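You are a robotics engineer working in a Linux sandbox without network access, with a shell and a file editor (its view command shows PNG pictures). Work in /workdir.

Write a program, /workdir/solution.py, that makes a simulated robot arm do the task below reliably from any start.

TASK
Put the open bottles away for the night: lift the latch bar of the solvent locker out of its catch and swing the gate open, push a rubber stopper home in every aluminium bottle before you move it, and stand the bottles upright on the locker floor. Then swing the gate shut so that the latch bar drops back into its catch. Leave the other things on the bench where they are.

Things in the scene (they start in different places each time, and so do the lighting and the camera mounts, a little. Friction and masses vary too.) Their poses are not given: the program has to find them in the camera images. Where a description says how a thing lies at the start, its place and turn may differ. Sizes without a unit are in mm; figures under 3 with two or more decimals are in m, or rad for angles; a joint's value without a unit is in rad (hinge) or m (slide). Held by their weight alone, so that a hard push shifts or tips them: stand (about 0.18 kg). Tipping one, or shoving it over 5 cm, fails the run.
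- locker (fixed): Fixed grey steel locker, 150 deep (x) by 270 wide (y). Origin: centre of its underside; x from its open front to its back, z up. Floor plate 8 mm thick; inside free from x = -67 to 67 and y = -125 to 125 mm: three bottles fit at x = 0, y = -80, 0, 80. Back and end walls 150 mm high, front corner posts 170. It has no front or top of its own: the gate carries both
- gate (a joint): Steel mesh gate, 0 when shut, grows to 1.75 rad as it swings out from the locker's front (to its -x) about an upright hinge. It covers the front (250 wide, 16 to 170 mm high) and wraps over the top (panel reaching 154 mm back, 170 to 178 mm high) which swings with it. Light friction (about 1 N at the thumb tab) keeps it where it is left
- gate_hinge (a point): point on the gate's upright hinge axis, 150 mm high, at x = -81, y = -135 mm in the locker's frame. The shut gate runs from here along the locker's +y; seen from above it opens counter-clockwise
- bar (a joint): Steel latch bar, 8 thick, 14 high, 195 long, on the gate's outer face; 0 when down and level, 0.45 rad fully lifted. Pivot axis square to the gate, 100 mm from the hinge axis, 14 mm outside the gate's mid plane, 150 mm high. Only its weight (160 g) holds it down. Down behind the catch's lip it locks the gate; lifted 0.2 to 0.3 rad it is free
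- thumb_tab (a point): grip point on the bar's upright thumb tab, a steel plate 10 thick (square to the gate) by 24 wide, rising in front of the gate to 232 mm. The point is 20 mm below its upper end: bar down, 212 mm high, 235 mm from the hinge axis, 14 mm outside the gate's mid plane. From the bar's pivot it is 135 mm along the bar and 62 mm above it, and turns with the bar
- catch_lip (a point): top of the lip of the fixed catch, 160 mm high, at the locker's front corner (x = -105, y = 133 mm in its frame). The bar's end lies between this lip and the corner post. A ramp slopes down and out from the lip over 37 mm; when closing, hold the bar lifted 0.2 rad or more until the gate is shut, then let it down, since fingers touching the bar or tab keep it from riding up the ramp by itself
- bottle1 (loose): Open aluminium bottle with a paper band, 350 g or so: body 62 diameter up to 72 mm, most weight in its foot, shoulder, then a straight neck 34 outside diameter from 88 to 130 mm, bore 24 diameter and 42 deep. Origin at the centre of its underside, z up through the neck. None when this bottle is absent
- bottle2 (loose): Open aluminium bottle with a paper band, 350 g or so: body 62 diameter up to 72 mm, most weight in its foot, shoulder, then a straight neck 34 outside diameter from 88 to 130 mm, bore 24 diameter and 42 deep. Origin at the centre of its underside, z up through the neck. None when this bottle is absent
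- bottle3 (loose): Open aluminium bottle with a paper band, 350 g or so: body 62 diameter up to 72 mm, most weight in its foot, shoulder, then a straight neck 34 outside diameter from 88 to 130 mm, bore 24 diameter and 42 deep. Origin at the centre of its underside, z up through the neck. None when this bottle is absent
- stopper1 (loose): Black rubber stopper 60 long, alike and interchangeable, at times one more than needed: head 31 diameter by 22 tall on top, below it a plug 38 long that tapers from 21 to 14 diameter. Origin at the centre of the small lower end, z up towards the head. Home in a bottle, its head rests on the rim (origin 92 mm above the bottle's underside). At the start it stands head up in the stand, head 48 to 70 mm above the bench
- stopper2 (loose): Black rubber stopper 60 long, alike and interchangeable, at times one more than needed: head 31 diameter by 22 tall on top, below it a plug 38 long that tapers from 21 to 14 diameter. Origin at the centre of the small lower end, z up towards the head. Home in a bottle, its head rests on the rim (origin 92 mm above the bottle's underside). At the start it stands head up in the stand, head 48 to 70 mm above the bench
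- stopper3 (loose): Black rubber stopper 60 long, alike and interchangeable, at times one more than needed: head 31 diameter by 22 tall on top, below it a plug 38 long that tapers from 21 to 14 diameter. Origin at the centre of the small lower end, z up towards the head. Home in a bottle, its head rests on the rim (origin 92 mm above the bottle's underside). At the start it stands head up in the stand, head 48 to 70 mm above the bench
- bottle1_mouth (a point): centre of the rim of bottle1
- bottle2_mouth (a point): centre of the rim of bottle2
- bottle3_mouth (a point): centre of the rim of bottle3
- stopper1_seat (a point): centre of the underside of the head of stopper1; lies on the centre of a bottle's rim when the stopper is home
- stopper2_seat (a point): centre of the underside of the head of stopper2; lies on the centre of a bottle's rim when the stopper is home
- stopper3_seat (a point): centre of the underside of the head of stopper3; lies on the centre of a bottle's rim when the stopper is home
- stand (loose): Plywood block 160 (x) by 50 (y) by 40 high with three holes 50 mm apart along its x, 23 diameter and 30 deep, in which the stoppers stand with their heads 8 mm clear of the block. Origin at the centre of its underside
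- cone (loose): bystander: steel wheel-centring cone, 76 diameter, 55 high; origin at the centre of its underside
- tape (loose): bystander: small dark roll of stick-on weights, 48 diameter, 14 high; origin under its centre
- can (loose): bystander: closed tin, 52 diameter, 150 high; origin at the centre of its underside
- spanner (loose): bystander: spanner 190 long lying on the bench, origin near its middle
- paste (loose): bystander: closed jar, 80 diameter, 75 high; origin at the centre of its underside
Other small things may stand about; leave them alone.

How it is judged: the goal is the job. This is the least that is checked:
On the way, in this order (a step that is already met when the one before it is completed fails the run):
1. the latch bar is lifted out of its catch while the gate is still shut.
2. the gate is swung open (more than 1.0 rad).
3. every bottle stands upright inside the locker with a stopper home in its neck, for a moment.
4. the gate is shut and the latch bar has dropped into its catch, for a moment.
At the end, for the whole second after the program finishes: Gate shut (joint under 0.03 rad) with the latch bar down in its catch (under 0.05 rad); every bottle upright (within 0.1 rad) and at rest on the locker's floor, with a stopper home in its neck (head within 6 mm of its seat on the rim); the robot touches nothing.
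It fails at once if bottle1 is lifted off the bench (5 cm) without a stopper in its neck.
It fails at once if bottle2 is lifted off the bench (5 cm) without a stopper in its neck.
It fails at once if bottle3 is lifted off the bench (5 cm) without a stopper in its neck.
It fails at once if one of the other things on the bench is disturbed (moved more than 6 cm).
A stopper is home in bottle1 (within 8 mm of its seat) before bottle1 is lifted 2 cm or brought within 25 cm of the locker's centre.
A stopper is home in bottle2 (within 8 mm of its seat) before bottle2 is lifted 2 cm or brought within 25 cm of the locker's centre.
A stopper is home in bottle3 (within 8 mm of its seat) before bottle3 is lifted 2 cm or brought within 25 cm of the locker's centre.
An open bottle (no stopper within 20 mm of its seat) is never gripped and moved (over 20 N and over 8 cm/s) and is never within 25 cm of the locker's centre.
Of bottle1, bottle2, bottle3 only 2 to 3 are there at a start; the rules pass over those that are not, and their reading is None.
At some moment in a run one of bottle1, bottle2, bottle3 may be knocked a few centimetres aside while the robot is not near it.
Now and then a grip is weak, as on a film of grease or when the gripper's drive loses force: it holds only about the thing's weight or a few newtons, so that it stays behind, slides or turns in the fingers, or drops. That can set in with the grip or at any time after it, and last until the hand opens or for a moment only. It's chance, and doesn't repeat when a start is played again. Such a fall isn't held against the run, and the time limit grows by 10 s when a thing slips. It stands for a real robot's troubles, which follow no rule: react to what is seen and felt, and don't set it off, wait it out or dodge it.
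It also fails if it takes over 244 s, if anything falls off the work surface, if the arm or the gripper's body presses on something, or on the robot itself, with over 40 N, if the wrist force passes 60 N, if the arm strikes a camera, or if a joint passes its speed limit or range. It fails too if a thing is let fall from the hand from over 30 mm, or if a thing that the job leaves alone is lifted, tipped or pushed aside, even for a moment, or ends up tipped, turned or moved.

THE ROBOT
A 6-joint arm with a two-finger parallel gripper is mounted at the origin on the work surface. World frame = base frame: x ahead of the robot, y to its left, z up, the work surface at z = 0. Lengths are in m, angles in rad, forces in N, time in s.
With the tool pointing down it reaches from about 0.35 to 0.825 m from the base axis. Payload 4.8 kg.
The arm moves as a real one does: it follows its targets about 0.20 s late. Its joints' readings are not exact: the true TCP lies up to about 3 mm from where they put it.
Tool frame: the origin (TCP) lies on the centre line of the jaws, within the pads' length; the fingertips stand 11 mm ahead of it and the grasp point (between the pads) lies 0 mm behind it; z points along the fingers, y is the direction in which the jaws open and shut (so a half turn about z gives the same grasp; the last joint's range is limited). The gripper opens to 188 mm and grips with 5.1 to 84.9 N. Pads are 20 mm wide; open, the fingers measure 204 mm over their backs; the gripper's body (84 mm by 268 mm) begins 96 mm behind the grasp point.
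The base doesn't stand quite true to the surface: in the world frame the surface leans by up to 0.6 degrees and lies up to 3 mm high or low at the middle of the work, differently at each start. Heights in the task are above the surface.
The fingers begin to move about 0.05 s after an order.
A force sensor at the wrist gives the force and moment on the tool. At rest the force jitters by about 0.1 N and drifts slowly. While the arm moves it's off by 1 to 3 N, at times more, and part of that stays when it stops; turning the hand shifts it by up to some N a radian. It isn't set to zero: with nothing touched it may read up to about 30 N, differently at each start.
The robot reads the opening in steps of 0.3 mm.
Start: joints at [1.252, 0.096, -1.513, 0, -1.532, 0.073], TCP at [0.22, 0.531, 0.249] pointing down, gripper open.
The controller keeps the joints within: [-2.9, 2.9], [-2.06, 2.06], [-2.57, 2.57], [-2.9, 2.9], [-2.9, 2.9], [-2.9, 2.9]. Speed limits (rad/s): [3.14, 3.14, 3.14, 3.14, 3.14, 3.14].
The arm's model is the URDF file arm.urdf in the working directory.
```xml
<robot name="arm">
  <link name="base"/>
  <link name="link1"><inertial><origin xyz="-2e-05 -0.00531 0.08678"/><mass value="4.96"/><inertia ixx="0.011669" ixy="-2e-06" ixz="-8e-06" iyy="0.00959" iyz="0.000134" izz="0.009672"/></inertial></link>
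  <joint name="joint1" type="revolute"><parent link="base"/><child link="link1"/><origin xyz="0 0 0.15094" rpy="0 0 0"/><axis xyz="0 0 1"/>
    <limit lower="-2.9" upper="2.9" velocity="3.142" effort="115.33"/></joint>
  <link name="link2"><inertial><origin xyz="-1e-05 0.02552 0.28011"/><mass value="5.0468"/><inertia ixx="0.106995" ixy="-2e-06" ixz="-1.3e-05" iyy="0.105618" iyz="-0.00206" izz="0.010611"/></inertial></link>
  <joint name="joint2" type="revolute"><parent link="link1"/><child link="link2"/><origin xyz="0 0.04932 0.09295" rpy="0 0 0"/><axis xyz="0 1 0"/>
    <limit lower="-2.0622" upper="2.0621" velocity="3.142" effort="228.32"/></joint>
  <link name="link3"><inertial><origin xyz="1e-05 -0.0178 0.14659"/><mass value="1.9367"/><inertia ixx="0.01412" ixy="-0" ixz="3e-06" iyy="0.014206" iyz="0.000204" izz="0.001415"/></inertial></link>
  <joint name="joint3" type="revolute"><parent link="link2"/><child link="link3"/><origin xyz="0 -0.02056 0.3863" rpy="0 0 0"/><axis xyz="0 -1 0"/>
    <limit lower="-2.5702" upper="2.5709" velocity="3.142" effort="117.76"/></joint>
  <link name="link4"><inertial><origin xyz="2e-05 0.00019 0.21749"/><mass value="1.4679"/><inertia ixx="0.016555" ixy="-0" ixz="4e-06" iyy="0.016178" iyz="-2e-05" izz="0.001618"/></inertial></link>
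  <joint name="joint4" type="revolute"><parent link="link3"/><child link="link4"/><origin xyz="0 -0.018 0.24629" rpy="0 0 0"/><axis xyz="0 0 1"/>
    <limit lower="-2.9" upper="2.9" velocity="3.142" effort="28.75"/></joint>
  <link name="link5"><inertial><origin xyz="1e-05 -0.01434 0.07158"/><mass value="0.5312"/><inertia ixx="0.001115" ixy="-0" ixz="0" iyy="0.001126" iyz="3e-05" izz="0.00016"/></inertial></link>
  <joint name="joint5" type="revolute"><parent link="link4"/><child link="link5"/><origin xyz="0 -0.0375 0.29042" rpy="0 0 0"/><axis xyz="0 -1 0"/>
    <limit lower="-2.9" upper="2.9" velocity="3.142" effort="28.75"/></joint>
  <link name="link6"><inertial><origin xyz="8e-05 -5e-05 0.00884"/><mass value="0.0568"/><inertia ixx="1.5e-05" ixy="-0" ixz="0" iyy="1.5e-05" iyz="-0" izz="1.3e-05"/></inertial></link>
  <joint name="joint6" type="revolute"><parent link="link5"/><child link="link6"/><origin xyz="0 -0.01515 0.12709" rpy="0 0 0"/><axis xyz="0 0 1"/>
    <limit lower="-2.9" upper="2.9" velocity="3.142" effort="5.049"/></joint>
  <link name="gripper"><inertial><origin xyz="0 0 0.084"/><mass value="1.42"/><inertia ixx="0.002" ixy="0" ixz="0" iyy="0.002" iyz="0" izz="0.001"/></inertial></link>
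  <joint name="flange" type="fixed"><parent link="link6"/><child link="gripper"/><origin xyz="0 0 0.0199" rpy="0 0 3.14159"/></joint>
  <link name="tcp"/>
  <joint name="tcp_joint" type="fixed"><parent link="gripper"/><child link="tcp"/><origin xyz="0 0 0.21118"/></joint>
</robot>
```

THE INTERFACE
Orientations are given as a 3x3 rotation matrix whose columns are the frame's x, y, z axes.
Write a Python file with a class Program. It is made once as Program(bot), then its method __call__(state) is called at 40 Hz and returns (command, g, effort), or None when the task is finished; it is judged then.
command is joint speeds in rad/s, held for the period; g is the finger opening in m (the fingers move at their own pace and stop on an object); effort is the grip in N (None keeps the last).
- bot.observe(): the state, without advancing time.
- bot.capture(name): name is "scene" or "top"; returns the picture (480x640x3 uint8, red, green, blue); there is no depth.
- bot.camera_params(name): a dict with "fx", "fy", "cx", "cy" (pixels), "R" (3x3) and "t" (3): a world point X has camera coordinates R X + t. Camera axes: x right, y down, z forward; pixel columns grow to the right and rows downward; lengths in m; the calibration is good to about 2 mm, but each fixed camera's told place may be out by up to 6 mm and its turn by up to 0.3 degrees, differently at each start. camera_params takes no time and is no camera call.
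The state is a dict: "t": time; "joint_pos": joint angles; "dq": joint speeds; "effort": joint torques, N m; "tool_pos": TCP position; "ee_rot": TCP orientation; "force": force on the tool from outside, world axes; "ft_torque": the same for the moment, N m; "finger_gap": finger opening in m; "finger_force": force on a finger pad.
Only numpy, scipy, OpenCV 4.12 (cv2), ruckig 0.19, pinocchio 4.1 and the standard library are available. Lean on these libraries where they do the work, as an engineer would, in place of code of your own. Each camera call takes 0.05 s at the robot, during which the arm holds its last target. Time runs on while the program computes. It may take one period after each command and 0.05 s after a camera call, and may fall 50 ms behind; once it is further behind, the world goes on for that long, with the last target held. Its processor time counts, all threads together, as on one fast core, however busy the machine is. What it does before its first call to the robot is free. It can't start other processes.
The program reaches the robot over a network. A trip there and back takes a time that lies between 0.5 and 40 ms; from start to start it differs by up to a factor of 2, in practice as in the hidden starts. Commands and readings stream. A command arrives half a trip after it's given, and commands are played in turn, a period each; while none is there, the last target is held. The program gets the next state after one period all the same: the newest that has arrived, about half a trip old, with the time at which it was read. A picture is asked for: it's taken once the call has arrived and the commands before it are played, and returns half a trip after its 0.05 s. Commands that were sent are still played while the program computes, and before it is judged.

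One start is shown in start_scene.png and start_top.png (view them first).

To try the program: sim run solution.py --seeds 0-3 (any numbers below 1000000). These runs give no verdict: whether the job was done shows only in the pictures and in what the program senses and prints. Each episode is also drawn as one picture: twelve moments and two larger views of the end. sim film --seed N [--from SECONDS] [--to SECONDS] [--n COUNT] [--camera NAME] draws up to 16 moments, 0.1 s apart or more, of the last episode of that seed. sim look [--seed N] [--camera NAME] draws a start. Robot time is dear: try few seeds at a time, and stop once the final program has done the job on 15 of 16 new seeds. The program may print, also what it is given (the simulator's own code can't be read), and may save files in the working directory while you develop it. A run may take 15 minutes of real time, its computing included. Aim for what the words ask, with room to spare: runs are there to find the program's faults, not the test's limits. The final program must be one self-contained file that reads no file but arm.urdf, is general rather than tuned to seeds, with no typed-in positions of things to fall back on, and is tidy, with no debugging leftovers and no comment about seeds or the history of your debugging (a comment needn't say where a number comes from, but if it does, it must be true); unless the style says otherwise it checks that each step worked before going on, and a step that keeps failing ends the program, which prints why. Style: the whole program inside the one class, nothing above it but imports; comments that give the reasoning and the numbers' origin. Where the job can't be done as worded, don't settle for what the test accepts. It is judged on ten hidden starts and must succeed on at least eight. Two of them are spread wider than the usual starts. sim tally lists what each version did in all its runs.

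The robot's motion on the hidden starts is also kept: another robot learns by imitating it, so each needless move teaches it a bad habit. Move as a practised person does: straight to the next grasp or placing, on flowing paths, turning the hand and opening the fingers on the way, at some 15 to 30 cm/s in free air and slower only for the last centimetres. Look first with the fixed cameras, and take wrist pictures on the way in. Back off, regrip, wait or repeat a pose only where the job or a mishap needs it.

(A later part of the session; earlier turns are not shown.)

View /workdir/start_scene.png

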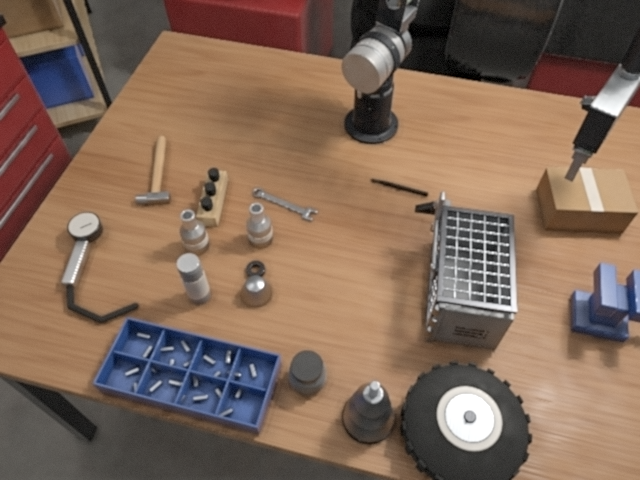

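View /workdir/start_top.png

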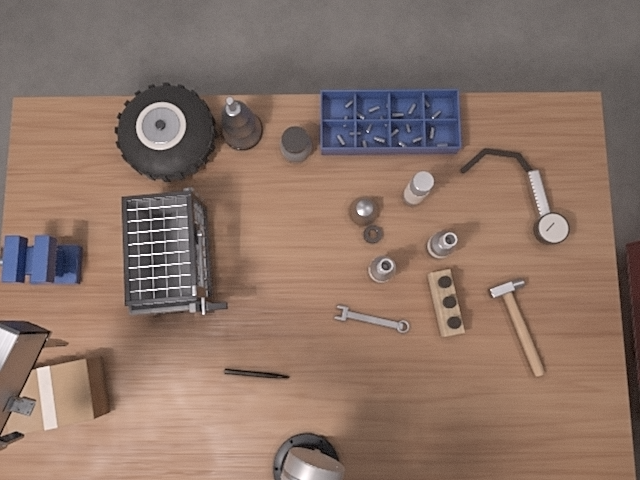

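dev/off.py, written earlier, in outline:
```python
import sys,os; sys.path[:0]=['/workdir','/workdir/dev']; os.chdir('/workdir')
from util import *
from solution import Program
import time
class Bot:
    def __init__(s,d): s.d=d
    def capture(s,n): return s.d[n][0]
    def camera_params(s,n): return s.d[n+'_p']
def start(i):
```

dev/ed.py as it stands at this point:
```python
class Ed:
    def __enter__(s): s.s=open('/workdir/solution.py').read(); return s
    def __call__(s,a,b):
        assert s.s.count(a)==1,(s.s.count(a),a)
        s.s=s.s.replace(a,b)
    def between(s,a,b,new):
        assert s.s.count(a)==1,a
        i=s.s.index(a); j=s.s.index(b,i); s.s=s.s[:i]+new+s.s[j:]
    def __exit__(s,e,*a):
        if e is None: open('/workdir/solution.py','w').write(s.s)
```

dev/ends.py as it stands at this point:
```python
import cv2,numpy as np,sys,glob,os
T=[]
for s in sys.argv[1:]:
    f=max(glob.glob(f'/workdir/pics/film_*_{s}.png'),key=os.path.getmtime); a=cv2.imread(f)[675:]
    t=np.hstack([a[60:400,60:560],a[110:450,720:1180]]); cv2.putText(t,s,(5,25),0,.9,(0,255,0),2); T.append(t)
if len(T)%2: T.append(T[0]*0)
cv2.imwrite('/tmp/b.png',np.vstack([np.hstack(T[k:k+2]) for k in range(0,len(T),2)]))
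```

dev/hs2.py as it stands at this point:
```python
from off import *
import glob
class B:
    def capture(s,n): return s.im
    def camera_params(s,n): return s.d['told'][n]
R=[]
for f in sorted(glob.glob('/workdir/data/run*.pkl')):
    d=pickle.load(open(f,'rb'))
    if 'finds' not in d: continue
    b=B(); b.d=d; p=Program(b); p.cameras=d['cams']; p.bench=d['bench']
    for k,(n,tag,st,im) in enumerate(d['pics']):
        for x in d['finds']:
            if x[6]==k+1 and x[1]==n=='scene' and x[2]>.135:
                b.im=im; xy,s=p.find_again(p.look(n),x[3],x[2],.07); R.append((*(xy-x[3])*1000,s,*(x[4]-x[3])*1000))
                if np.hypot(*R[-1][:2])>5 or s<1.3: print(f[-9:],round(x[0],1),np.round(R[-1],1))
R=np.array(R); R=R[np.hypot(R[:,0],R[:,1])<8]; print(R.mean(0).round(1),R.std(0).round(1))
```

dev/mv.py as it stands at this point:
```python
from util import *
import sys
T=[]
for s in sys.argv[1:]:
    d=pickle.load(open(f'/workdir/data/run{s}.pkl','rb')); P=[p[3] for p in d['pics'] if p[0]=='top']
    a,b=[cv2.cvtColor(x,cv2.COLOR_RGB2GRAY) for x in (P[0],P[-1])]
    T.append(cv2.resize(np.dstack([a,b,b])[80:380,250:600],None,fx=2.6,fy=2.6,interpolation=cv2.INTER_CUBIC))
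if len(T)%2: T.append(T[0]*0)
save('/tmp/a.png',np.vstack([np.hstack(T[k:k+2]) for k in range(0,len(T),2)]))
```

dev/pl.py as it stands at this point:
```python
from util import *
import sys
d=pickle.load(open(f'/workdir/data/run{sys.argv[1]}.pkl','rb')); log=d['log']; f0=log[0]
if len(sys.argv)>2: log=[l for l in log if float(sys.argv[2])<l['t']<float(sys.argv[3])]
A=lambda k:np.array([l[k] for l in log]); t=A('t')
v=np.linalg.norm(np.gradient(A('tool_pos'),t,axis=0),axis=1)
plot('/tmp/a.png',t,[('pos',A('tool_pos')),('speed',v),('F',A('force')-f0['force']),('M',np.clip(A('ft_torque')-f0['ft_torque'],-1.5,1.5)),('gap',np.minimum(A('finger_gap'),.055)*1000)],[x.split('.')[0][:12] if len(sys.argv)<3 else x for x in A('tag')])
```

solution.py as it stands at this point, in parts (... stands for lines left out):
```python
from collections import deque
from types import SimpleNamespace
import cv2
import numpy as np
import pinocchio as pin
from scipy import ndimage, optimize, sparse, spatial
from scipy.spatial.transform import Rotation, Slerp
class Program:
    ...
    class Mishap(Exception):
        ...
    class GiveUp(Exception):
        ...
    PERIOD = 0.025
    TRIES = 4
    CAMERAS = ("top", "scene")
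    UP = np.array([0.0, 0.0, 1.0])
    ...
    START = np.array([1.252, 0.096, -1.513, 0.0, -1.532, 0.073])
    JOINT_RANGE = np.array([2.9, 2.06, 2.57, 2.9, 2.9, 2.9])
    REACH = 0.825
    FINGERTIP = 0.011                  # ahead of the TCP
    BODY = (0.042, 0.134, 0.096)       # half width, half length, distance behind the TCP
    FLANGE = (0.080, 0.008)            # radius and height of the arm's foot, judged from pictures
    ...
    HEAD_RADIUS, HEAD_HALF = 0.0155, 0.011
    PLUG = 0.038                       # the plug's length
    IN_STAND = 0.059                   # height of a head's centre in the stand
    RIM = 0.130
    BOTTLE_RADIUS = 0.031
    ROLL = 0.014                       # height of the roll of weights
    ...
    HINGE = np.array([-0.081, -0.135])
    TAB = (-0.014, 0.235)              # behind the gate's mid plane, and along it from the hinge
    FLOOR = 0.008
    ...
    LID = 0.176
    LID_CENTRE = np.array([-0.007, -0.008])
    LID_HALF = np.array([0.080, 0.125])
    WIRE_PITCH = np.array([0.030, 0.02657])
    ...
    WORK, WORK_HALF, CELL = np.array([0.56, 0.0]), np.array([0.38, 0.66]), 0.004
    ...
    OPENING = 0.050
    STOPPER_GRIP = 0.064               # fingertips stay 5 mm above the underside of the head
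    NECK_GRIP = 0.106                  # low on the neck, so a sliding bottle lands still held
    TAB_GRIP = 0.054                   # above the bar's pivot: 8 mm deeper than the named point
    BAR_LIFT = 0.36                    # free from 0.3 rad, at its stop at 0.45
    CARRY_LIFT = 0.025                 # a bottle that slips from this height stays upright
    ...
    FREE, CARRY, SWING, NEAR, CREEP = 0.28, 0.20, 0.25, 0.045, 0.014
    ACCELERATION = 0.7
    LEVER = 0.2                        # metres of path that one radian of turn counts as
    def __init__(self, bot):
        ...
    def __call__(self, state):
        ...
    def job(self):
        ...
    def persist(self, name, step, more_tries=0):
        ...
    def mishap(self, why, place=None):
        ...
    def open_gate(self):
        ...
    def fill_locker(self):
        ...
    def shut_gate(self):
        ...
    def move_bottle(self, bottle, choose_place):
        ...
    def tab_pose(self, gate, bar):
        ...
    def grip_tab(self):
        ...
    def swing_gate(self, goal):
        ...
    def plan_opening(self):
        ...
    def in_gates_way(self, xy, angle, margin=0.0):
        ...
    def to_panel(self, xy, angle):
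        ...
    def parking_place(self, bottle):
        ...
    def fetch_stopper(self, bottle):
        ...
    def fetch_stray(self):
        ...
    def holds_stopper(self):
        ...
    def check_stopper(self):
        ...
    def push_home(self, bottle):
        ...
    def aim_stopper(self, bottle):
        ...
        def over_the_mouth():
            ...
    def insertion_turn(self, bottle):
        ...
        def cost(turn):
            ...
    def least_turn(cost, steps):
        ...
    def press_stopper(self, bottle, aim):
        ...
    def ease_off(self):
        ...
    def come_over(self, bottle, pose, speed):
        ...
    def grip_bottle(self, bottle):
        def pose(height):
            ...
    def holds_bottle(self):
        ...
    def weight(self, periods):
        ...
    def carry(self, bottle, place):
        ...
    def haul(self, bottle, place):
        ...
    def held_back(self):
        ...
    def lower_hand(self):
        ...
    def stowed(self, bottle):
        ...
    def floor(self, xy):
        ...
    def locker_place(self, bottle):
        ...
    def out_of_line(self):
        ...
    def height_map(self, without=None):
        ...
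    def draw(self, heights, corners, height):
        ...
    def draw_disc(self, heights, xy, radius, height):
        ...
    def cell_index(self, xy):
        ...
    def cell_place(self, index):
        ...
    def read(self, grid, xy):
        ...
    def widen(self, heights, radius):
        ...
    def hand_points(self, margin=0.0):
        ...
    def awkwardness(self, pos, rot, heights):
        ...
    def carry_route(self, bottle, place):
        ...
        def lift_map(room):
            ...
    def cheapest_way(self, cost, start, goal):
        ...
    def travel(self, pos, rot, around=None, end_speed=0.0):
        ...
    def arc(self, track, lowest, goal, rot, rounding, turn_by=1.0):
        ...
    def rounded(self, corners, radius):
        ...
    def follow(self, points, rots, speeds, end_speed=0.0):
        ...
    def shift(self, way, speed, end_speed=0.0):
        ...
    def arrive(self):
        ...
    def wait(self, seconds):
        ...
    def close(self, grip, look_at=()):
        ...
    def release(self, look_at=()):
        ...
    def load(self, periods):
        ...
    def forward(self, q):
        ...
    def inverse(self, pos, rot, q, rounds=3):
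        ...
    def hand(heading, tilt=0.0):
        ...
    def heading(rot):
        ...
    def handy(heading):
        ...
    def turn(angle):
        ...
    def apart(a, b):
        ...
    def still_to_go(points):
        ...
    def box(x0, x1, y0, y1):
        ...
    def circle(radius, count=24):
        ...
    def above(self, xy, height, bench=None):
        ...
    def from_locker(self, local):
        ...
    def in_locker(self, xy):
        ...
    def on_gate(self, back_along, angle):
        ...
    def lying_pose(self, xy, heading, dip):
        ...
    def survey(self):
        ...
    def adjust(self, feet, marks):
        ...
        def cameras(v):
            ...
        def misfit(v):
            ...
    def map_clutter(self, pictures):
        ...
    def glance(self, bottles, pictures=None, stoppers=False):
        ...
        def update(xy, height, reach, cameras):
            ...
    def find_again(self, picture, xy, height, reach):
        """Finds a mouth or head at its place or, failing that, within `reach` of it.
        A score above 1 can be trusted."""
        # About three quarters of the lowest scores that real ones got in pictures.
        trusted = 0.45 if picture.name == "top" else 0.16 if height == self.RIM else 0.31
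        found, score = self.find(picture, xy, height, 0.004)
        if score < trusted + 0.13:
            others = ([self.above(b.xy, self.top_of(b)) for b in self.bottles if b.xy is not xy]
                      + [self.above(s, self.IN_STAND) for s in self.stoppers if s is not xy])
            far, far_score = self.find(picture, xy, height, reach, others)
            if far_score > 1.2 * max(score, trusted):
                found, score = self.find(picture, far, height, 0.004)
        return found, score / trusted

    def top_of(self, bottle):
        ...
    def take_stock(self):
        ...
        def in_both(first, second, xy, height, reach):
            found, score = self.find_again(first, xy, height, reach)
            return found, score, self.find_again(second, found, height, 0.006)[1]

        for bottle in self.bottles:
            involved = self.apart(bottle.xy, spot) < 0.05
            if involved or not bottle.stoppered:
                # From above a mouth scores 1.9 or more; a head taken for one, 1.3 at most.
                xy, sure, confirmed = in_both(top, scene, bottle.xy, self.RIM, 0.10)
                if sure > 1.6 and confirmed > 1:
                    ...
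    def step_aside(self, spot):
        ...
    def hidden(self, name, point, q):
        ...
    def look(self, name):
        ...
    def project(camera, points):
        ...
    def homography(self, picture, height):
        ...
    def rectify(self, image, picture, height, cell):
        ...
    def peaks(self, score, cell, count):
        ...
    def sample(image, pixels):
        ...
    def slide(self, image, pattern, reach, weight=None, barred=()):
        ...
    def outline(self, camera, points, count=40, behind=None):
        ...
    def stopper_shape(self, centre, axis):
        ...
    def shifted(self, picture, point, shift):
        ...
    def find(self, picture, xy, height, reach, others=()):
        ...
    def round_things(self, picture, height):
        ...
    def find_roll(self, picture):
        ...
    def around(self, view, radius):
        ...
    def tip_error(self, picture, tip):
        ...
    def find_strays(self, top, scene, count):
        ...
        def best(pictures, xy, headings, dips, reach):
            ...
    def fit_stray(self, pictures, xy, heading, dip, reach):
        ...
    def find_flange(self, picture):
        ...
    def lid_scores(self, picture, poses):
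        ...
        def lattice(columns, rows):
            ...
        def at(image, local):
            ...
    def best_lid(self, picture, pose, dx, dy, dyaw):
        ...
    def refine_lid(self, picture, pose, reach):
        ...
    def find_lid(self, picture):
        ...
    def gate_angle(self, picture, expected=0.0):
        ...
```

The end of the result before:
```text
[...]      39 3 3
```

```bash
cd /workdir/dev && sed -e "s/x\[2\]>.135/x[2]==.13/" -e "s/>5 or s<1.3/>2.5 or s<1.6/" -e "s/round(x\[0\],1),/round(x[0],1),tag.split('.')[-4:-2],/" hs2.py > hs3.py && python3 hs3.py; awk 'length>100' ../solution.py; python3 -m pyflakes ../solution.py 2>&1 | head
```

```text
run12.pkl 4.8 ['glance', 'update'] [-0.1  0.2  1.1 -0.1  0.2]
run12.pkl 11.9 ['glance', 'update'] [0.7 0.4 1.3 0.7 0.4]
run12.pkl 28.0 ['glance', 'update'] [0.  0.  0.9 0.  0. ]
run13.pkl 44.0 ['glance', 'update'] [ 8.4 48.7  3.1  8.4 48.7]
/run3.pkl 22.1 ['take_stock', 'take_stock'] [ -8.5 -10.3   0.   -5.6  -6.8]
/run3.pkl 34.3 ['glance', 'update'] [-17.6  53.1   3.2 -17.6  53.1]
/run3.pkl 43.8 ['take_stock', 'take_stock'] [ 9.1  2.4  0.1  7.1 -1. ]
/run6.pkl 37.1 ['take_stock', 'take_stock'] [-0.1 -2.3 -1.3 -0.7 -0.3]
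/run7.pkl 28.7 ['aim_stopper', 'come_over'] [-34.9 -17.9   2.4 -34.9 -17.9]
/run9.pkl 27.8 ['aim_stopper', 'come_over'] [-0.3 -0.1  1.3 -0.3 -0.1]
/run9.pkl 31.3 ['glance', 'update'] [-0.5 -0.2  1.  -0.5 -0.2]
[-0.  -0.   2.8  0.1 -0.1] [0.3 0.3 0.8 1.3 1.4]
```

```bash
cd /workdir/dev && python3 - <<'E'
from off import *
T=[]
for s,t in ((12,4.8),(12,11.9),(12,28.0),(9,27.8),(9,31.3),(7,28.7)):
    d=pickle.load(open(f'/workdir/data/run{s}.pkl','rb'))
    for x in d['finds']:
        if abs(x[0]-t)<.06 and x[1]=='scene' and x[2]==.13:
            im=d['pics'][x[6]-1][3]; u=Program.project(d['cams']['scene'],np.r_[x[4],.13]).astype(int)
            c=cv2.resize(im[u[1]-25:u[1]+25,u[0]-25:u[0]+25],None,fx=4,fy=4,interpolation=cv2.INTER_CUBIC); cv2.putText(c,'%d %.1f %.2f'%(s,t,x[5]/4),(2,15),0,.5,(0,255,0),1); T.append(c)
save('/tmp/a.png',np.hstack(T[:10]))
E
```

View /tmp/a.png

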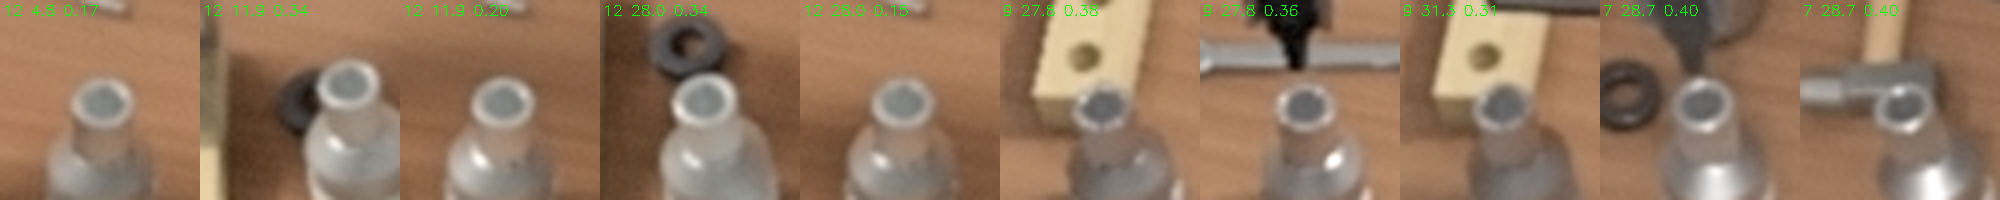

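```bash
cd /workdir/dev && python3 - <<'E'
from ed import Ed
with Ed() as rep:
    rep('if far_score > 1.2 * max(score, trusted):','if far_score > max(1.4 * score, 1.2 * trusted):')
    rep('if sure > 1.6 and confirmed > 1:','if sure > 1.6 and confirmed > 0.55:')
E
cd .. && sim run solution.py --seeds 100-103 | sed 's/(forces smoothed.*limit)//'; sim tally | tail -2; cd dev; python3 ends.py 100 101 102 103
```

View /tmp/b.png

```text
seed 100: ran (68.3 s, 0.32 s of it while the program computed)
  peaks : {'wrist_N': 11.54, 'joint_speed': 0.43}
  printed:
    Done: 3 bottles are stoppered and locked away.
seed 101: ran (48.25 s, 0.33 s of it while the program computed)
  peaks : {'wrist_N': 13.88, 'joint_speed': 0.44}
  printed:
    Done: 2 bottles are stoppered and locked away.
seed 102: ran (48.0 s, 0.33 s of it while the program computed)
  peaks : {'wrist_N': 12.36, 'joint_speed': 0.4}
  printed:
    Done: 2 bottles are stoppered and locked away.
seed 103: ran (59.53 s, 0.4 s of it while the program computed)
  peaks : {'wrist_N': 13.75, 'joint_speed': 0.4}
  printed:
    39.1 s, filling the locker: the stopper came to rest 46 mm into the neck
    Done: 2 bottles are stoppered and locked away.
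seed 100 drawn, picture: /workdir/pics/film_92_100.png
seed 101 drawn, picture: /workdir/pics/film_92_101.png
seed 102 drawn, picture: /workdir/pics/film_92_102.png
seed 103 drawn, picture: /workdir/pics/film_92_103.png
4 run
version 15, dev/ex2.py: 1 runs, on seeds 13; peak wrist force 3 N, highest fall 0 mm, largest shift of a thing to be left alone 0 mm
version 16, solution.py as it stands: 4 runs, on seeds 100-103; peak wrist force 14 N, highest fall 0 mm, largest shift of a thing to be left alone 1 mm
```

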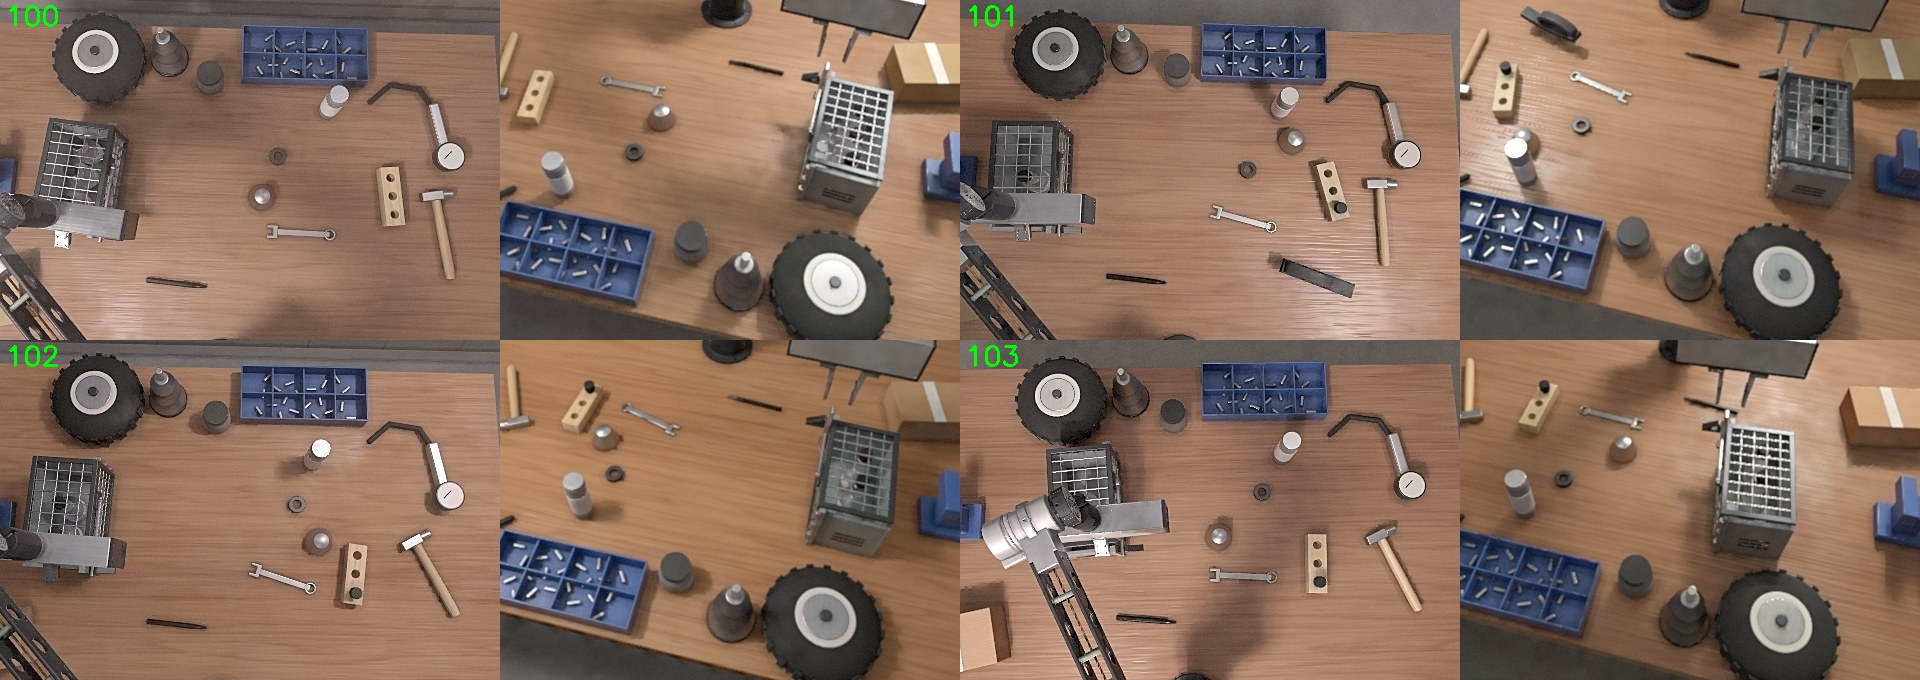

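```bash
cd /workdir && sim film --seed 103 --from 33 --to 55 --n 16 --camera scene
```

```text
picture: /workdir/pics/part_2_103.png
```

View /workdir/pics/part_2_103.png

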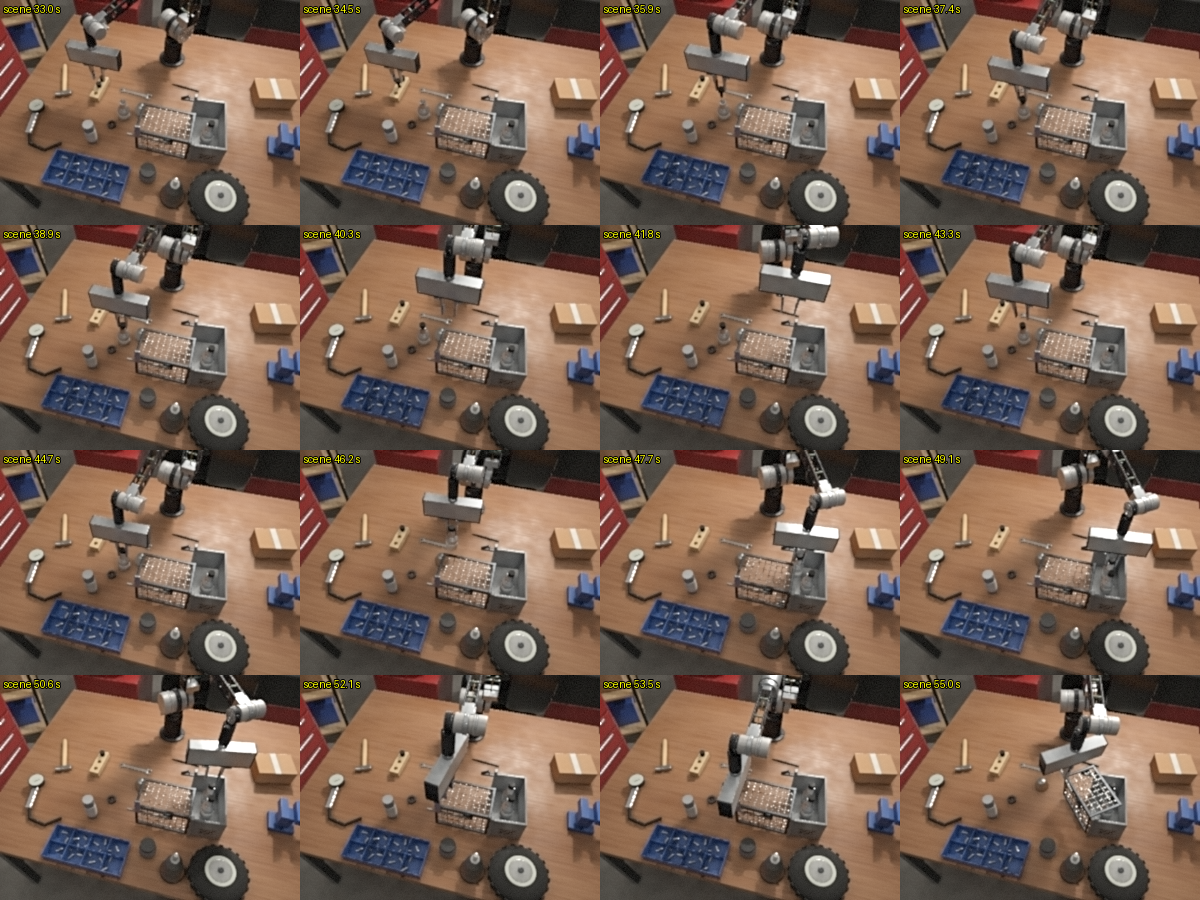

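```bash
cd /workdir && sim run solution.py --seeds 104-109 | sed 's/(forces smoothed.*limit)//' | grep -v drawn; sim tally | tail -1; cd dev; python3 ends.py 104 105 106 107 108 109
```

View /tmp/b.png

```text
seed 104: ran (48.15 s, 0.33 s of it while the program computed)
  peaks : {'wrist_N': 12.99, 'joint_speed': 0.4}
  printed:
    Done: 2 bottles are stoppered and locked away.
seed 105: ran (51.26 s, 0.38 s of it while the program computed)
  peaks : {'wrist_N': 56.85, 'joint_speed': 0.4}
  printed:
    31.4 s, filling the locker: the hand ran into something
    Done: 2 bottles are stoppered and locked away.
seed 106: ran (54.82 s, 0.26 s of it while the program computed)
  peaks : {'wrist_N': 13.08, 'joint_speed': 0.4}
  printed:
    Done: 2 bottles are stoppered and locked away.
seed 107: ran (66.3 s, 0.47 s of it while the program computed)
  peaks : {'wrist_N': 10.96, 'joint_speed': 0.4}
  printed:
    Done: 3 bottles are stoppered and locked away.
seed 108: ran (64.62 s, 0.42 s of it while the program computed)
  peaks : {'wrist_N': 12.5, 'joint_speed': 0.4}
  printed:
    Done: 3 bottles are stoppered and locked away.
seed 109: ran (45.83 s, 0.58 s of it while the program computed)
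  peaks : {'wrist_N': 10.93, 'joint_speed': 0.27}
  printed:
    29.7 s, opening the gate: the fingers missed the thumb tab
    34.6 s, opening the gate: the fingers missed the thumb tab
    39.6 s, opening the gate: the fingers missed the thumb tab
    44.5 s, opening the gate: the fingers missed the thumb tab
    Giving up: opening the gate keeps failing
6 run
version 16, solution.py as it stands: 10 runs, on seeds 100-109; peak wrist force 57 N, highest fall 0 mm, largest shift of a thing to be left alone 10 mm
```

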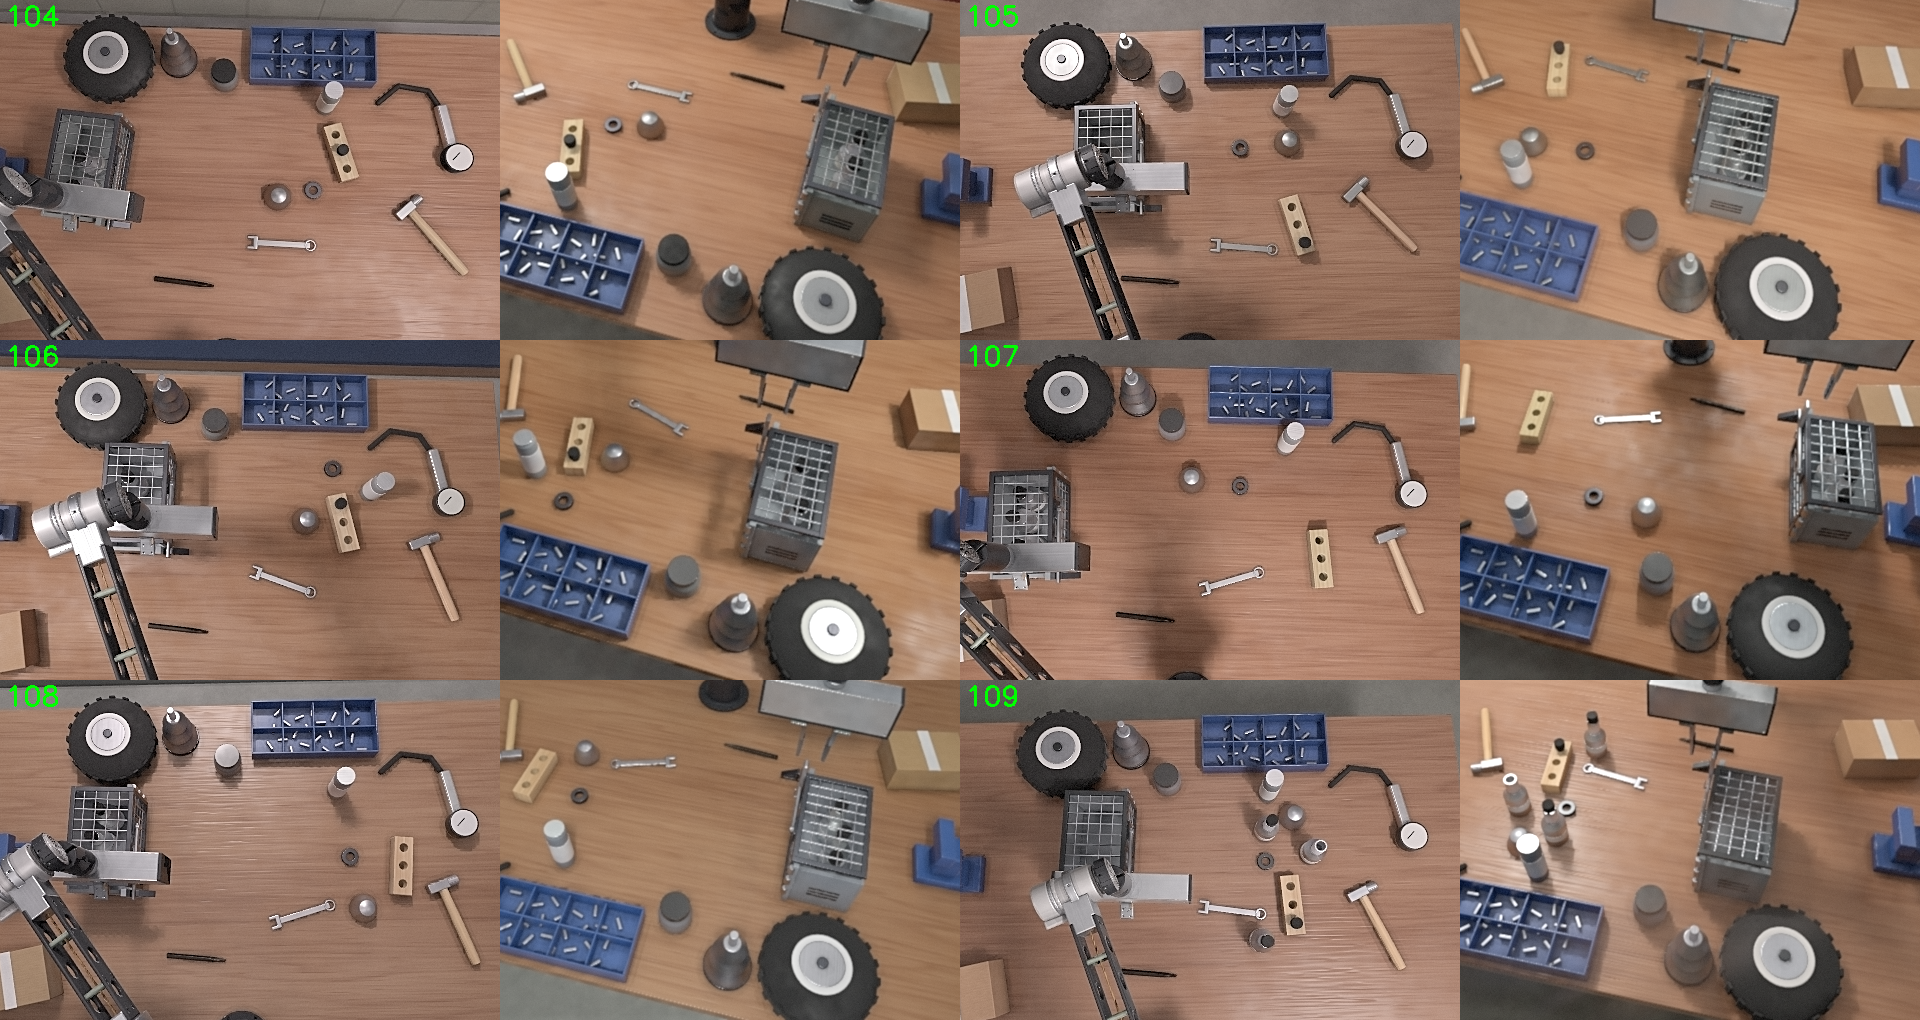

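```bash
cd /workdir && cat dev/cap.py; sim film --seed 105 --from 26 --to 33 --n 16 --camera scene; cp pics/film_*_109.png /tmp/f109.png;  cp pics/film_*_105.png /tmp/f105.png; cp $(ls -t pics/part_*_105.png | head -1) /tmp/p105.png
```

View /tmp/p105.png

View /tmp/f109.png

```text
import numpy as np, cv2, pickle, time, os
class Program:
    def __init__(s, bot):
        s.bot=bot
    def __call__(s, st):
        b=s.bot
        d={'state':st}
        for c in ('scene','top'):
            d[c]=[b.capture(c) for _ in range(1)]
            d[c+'_p']=b.camera_params(c)
        n=len([f for f in os.listdir('/workdir/data') if f.startswith('s')])
        fn='/workdir/data/s_%d.pkl'%(time.time()*1000)
        pickle.dump(d,open(fn,'wb'))
        print(fn)
        return None
picture: /workdir/pics/part_3_105.png
```

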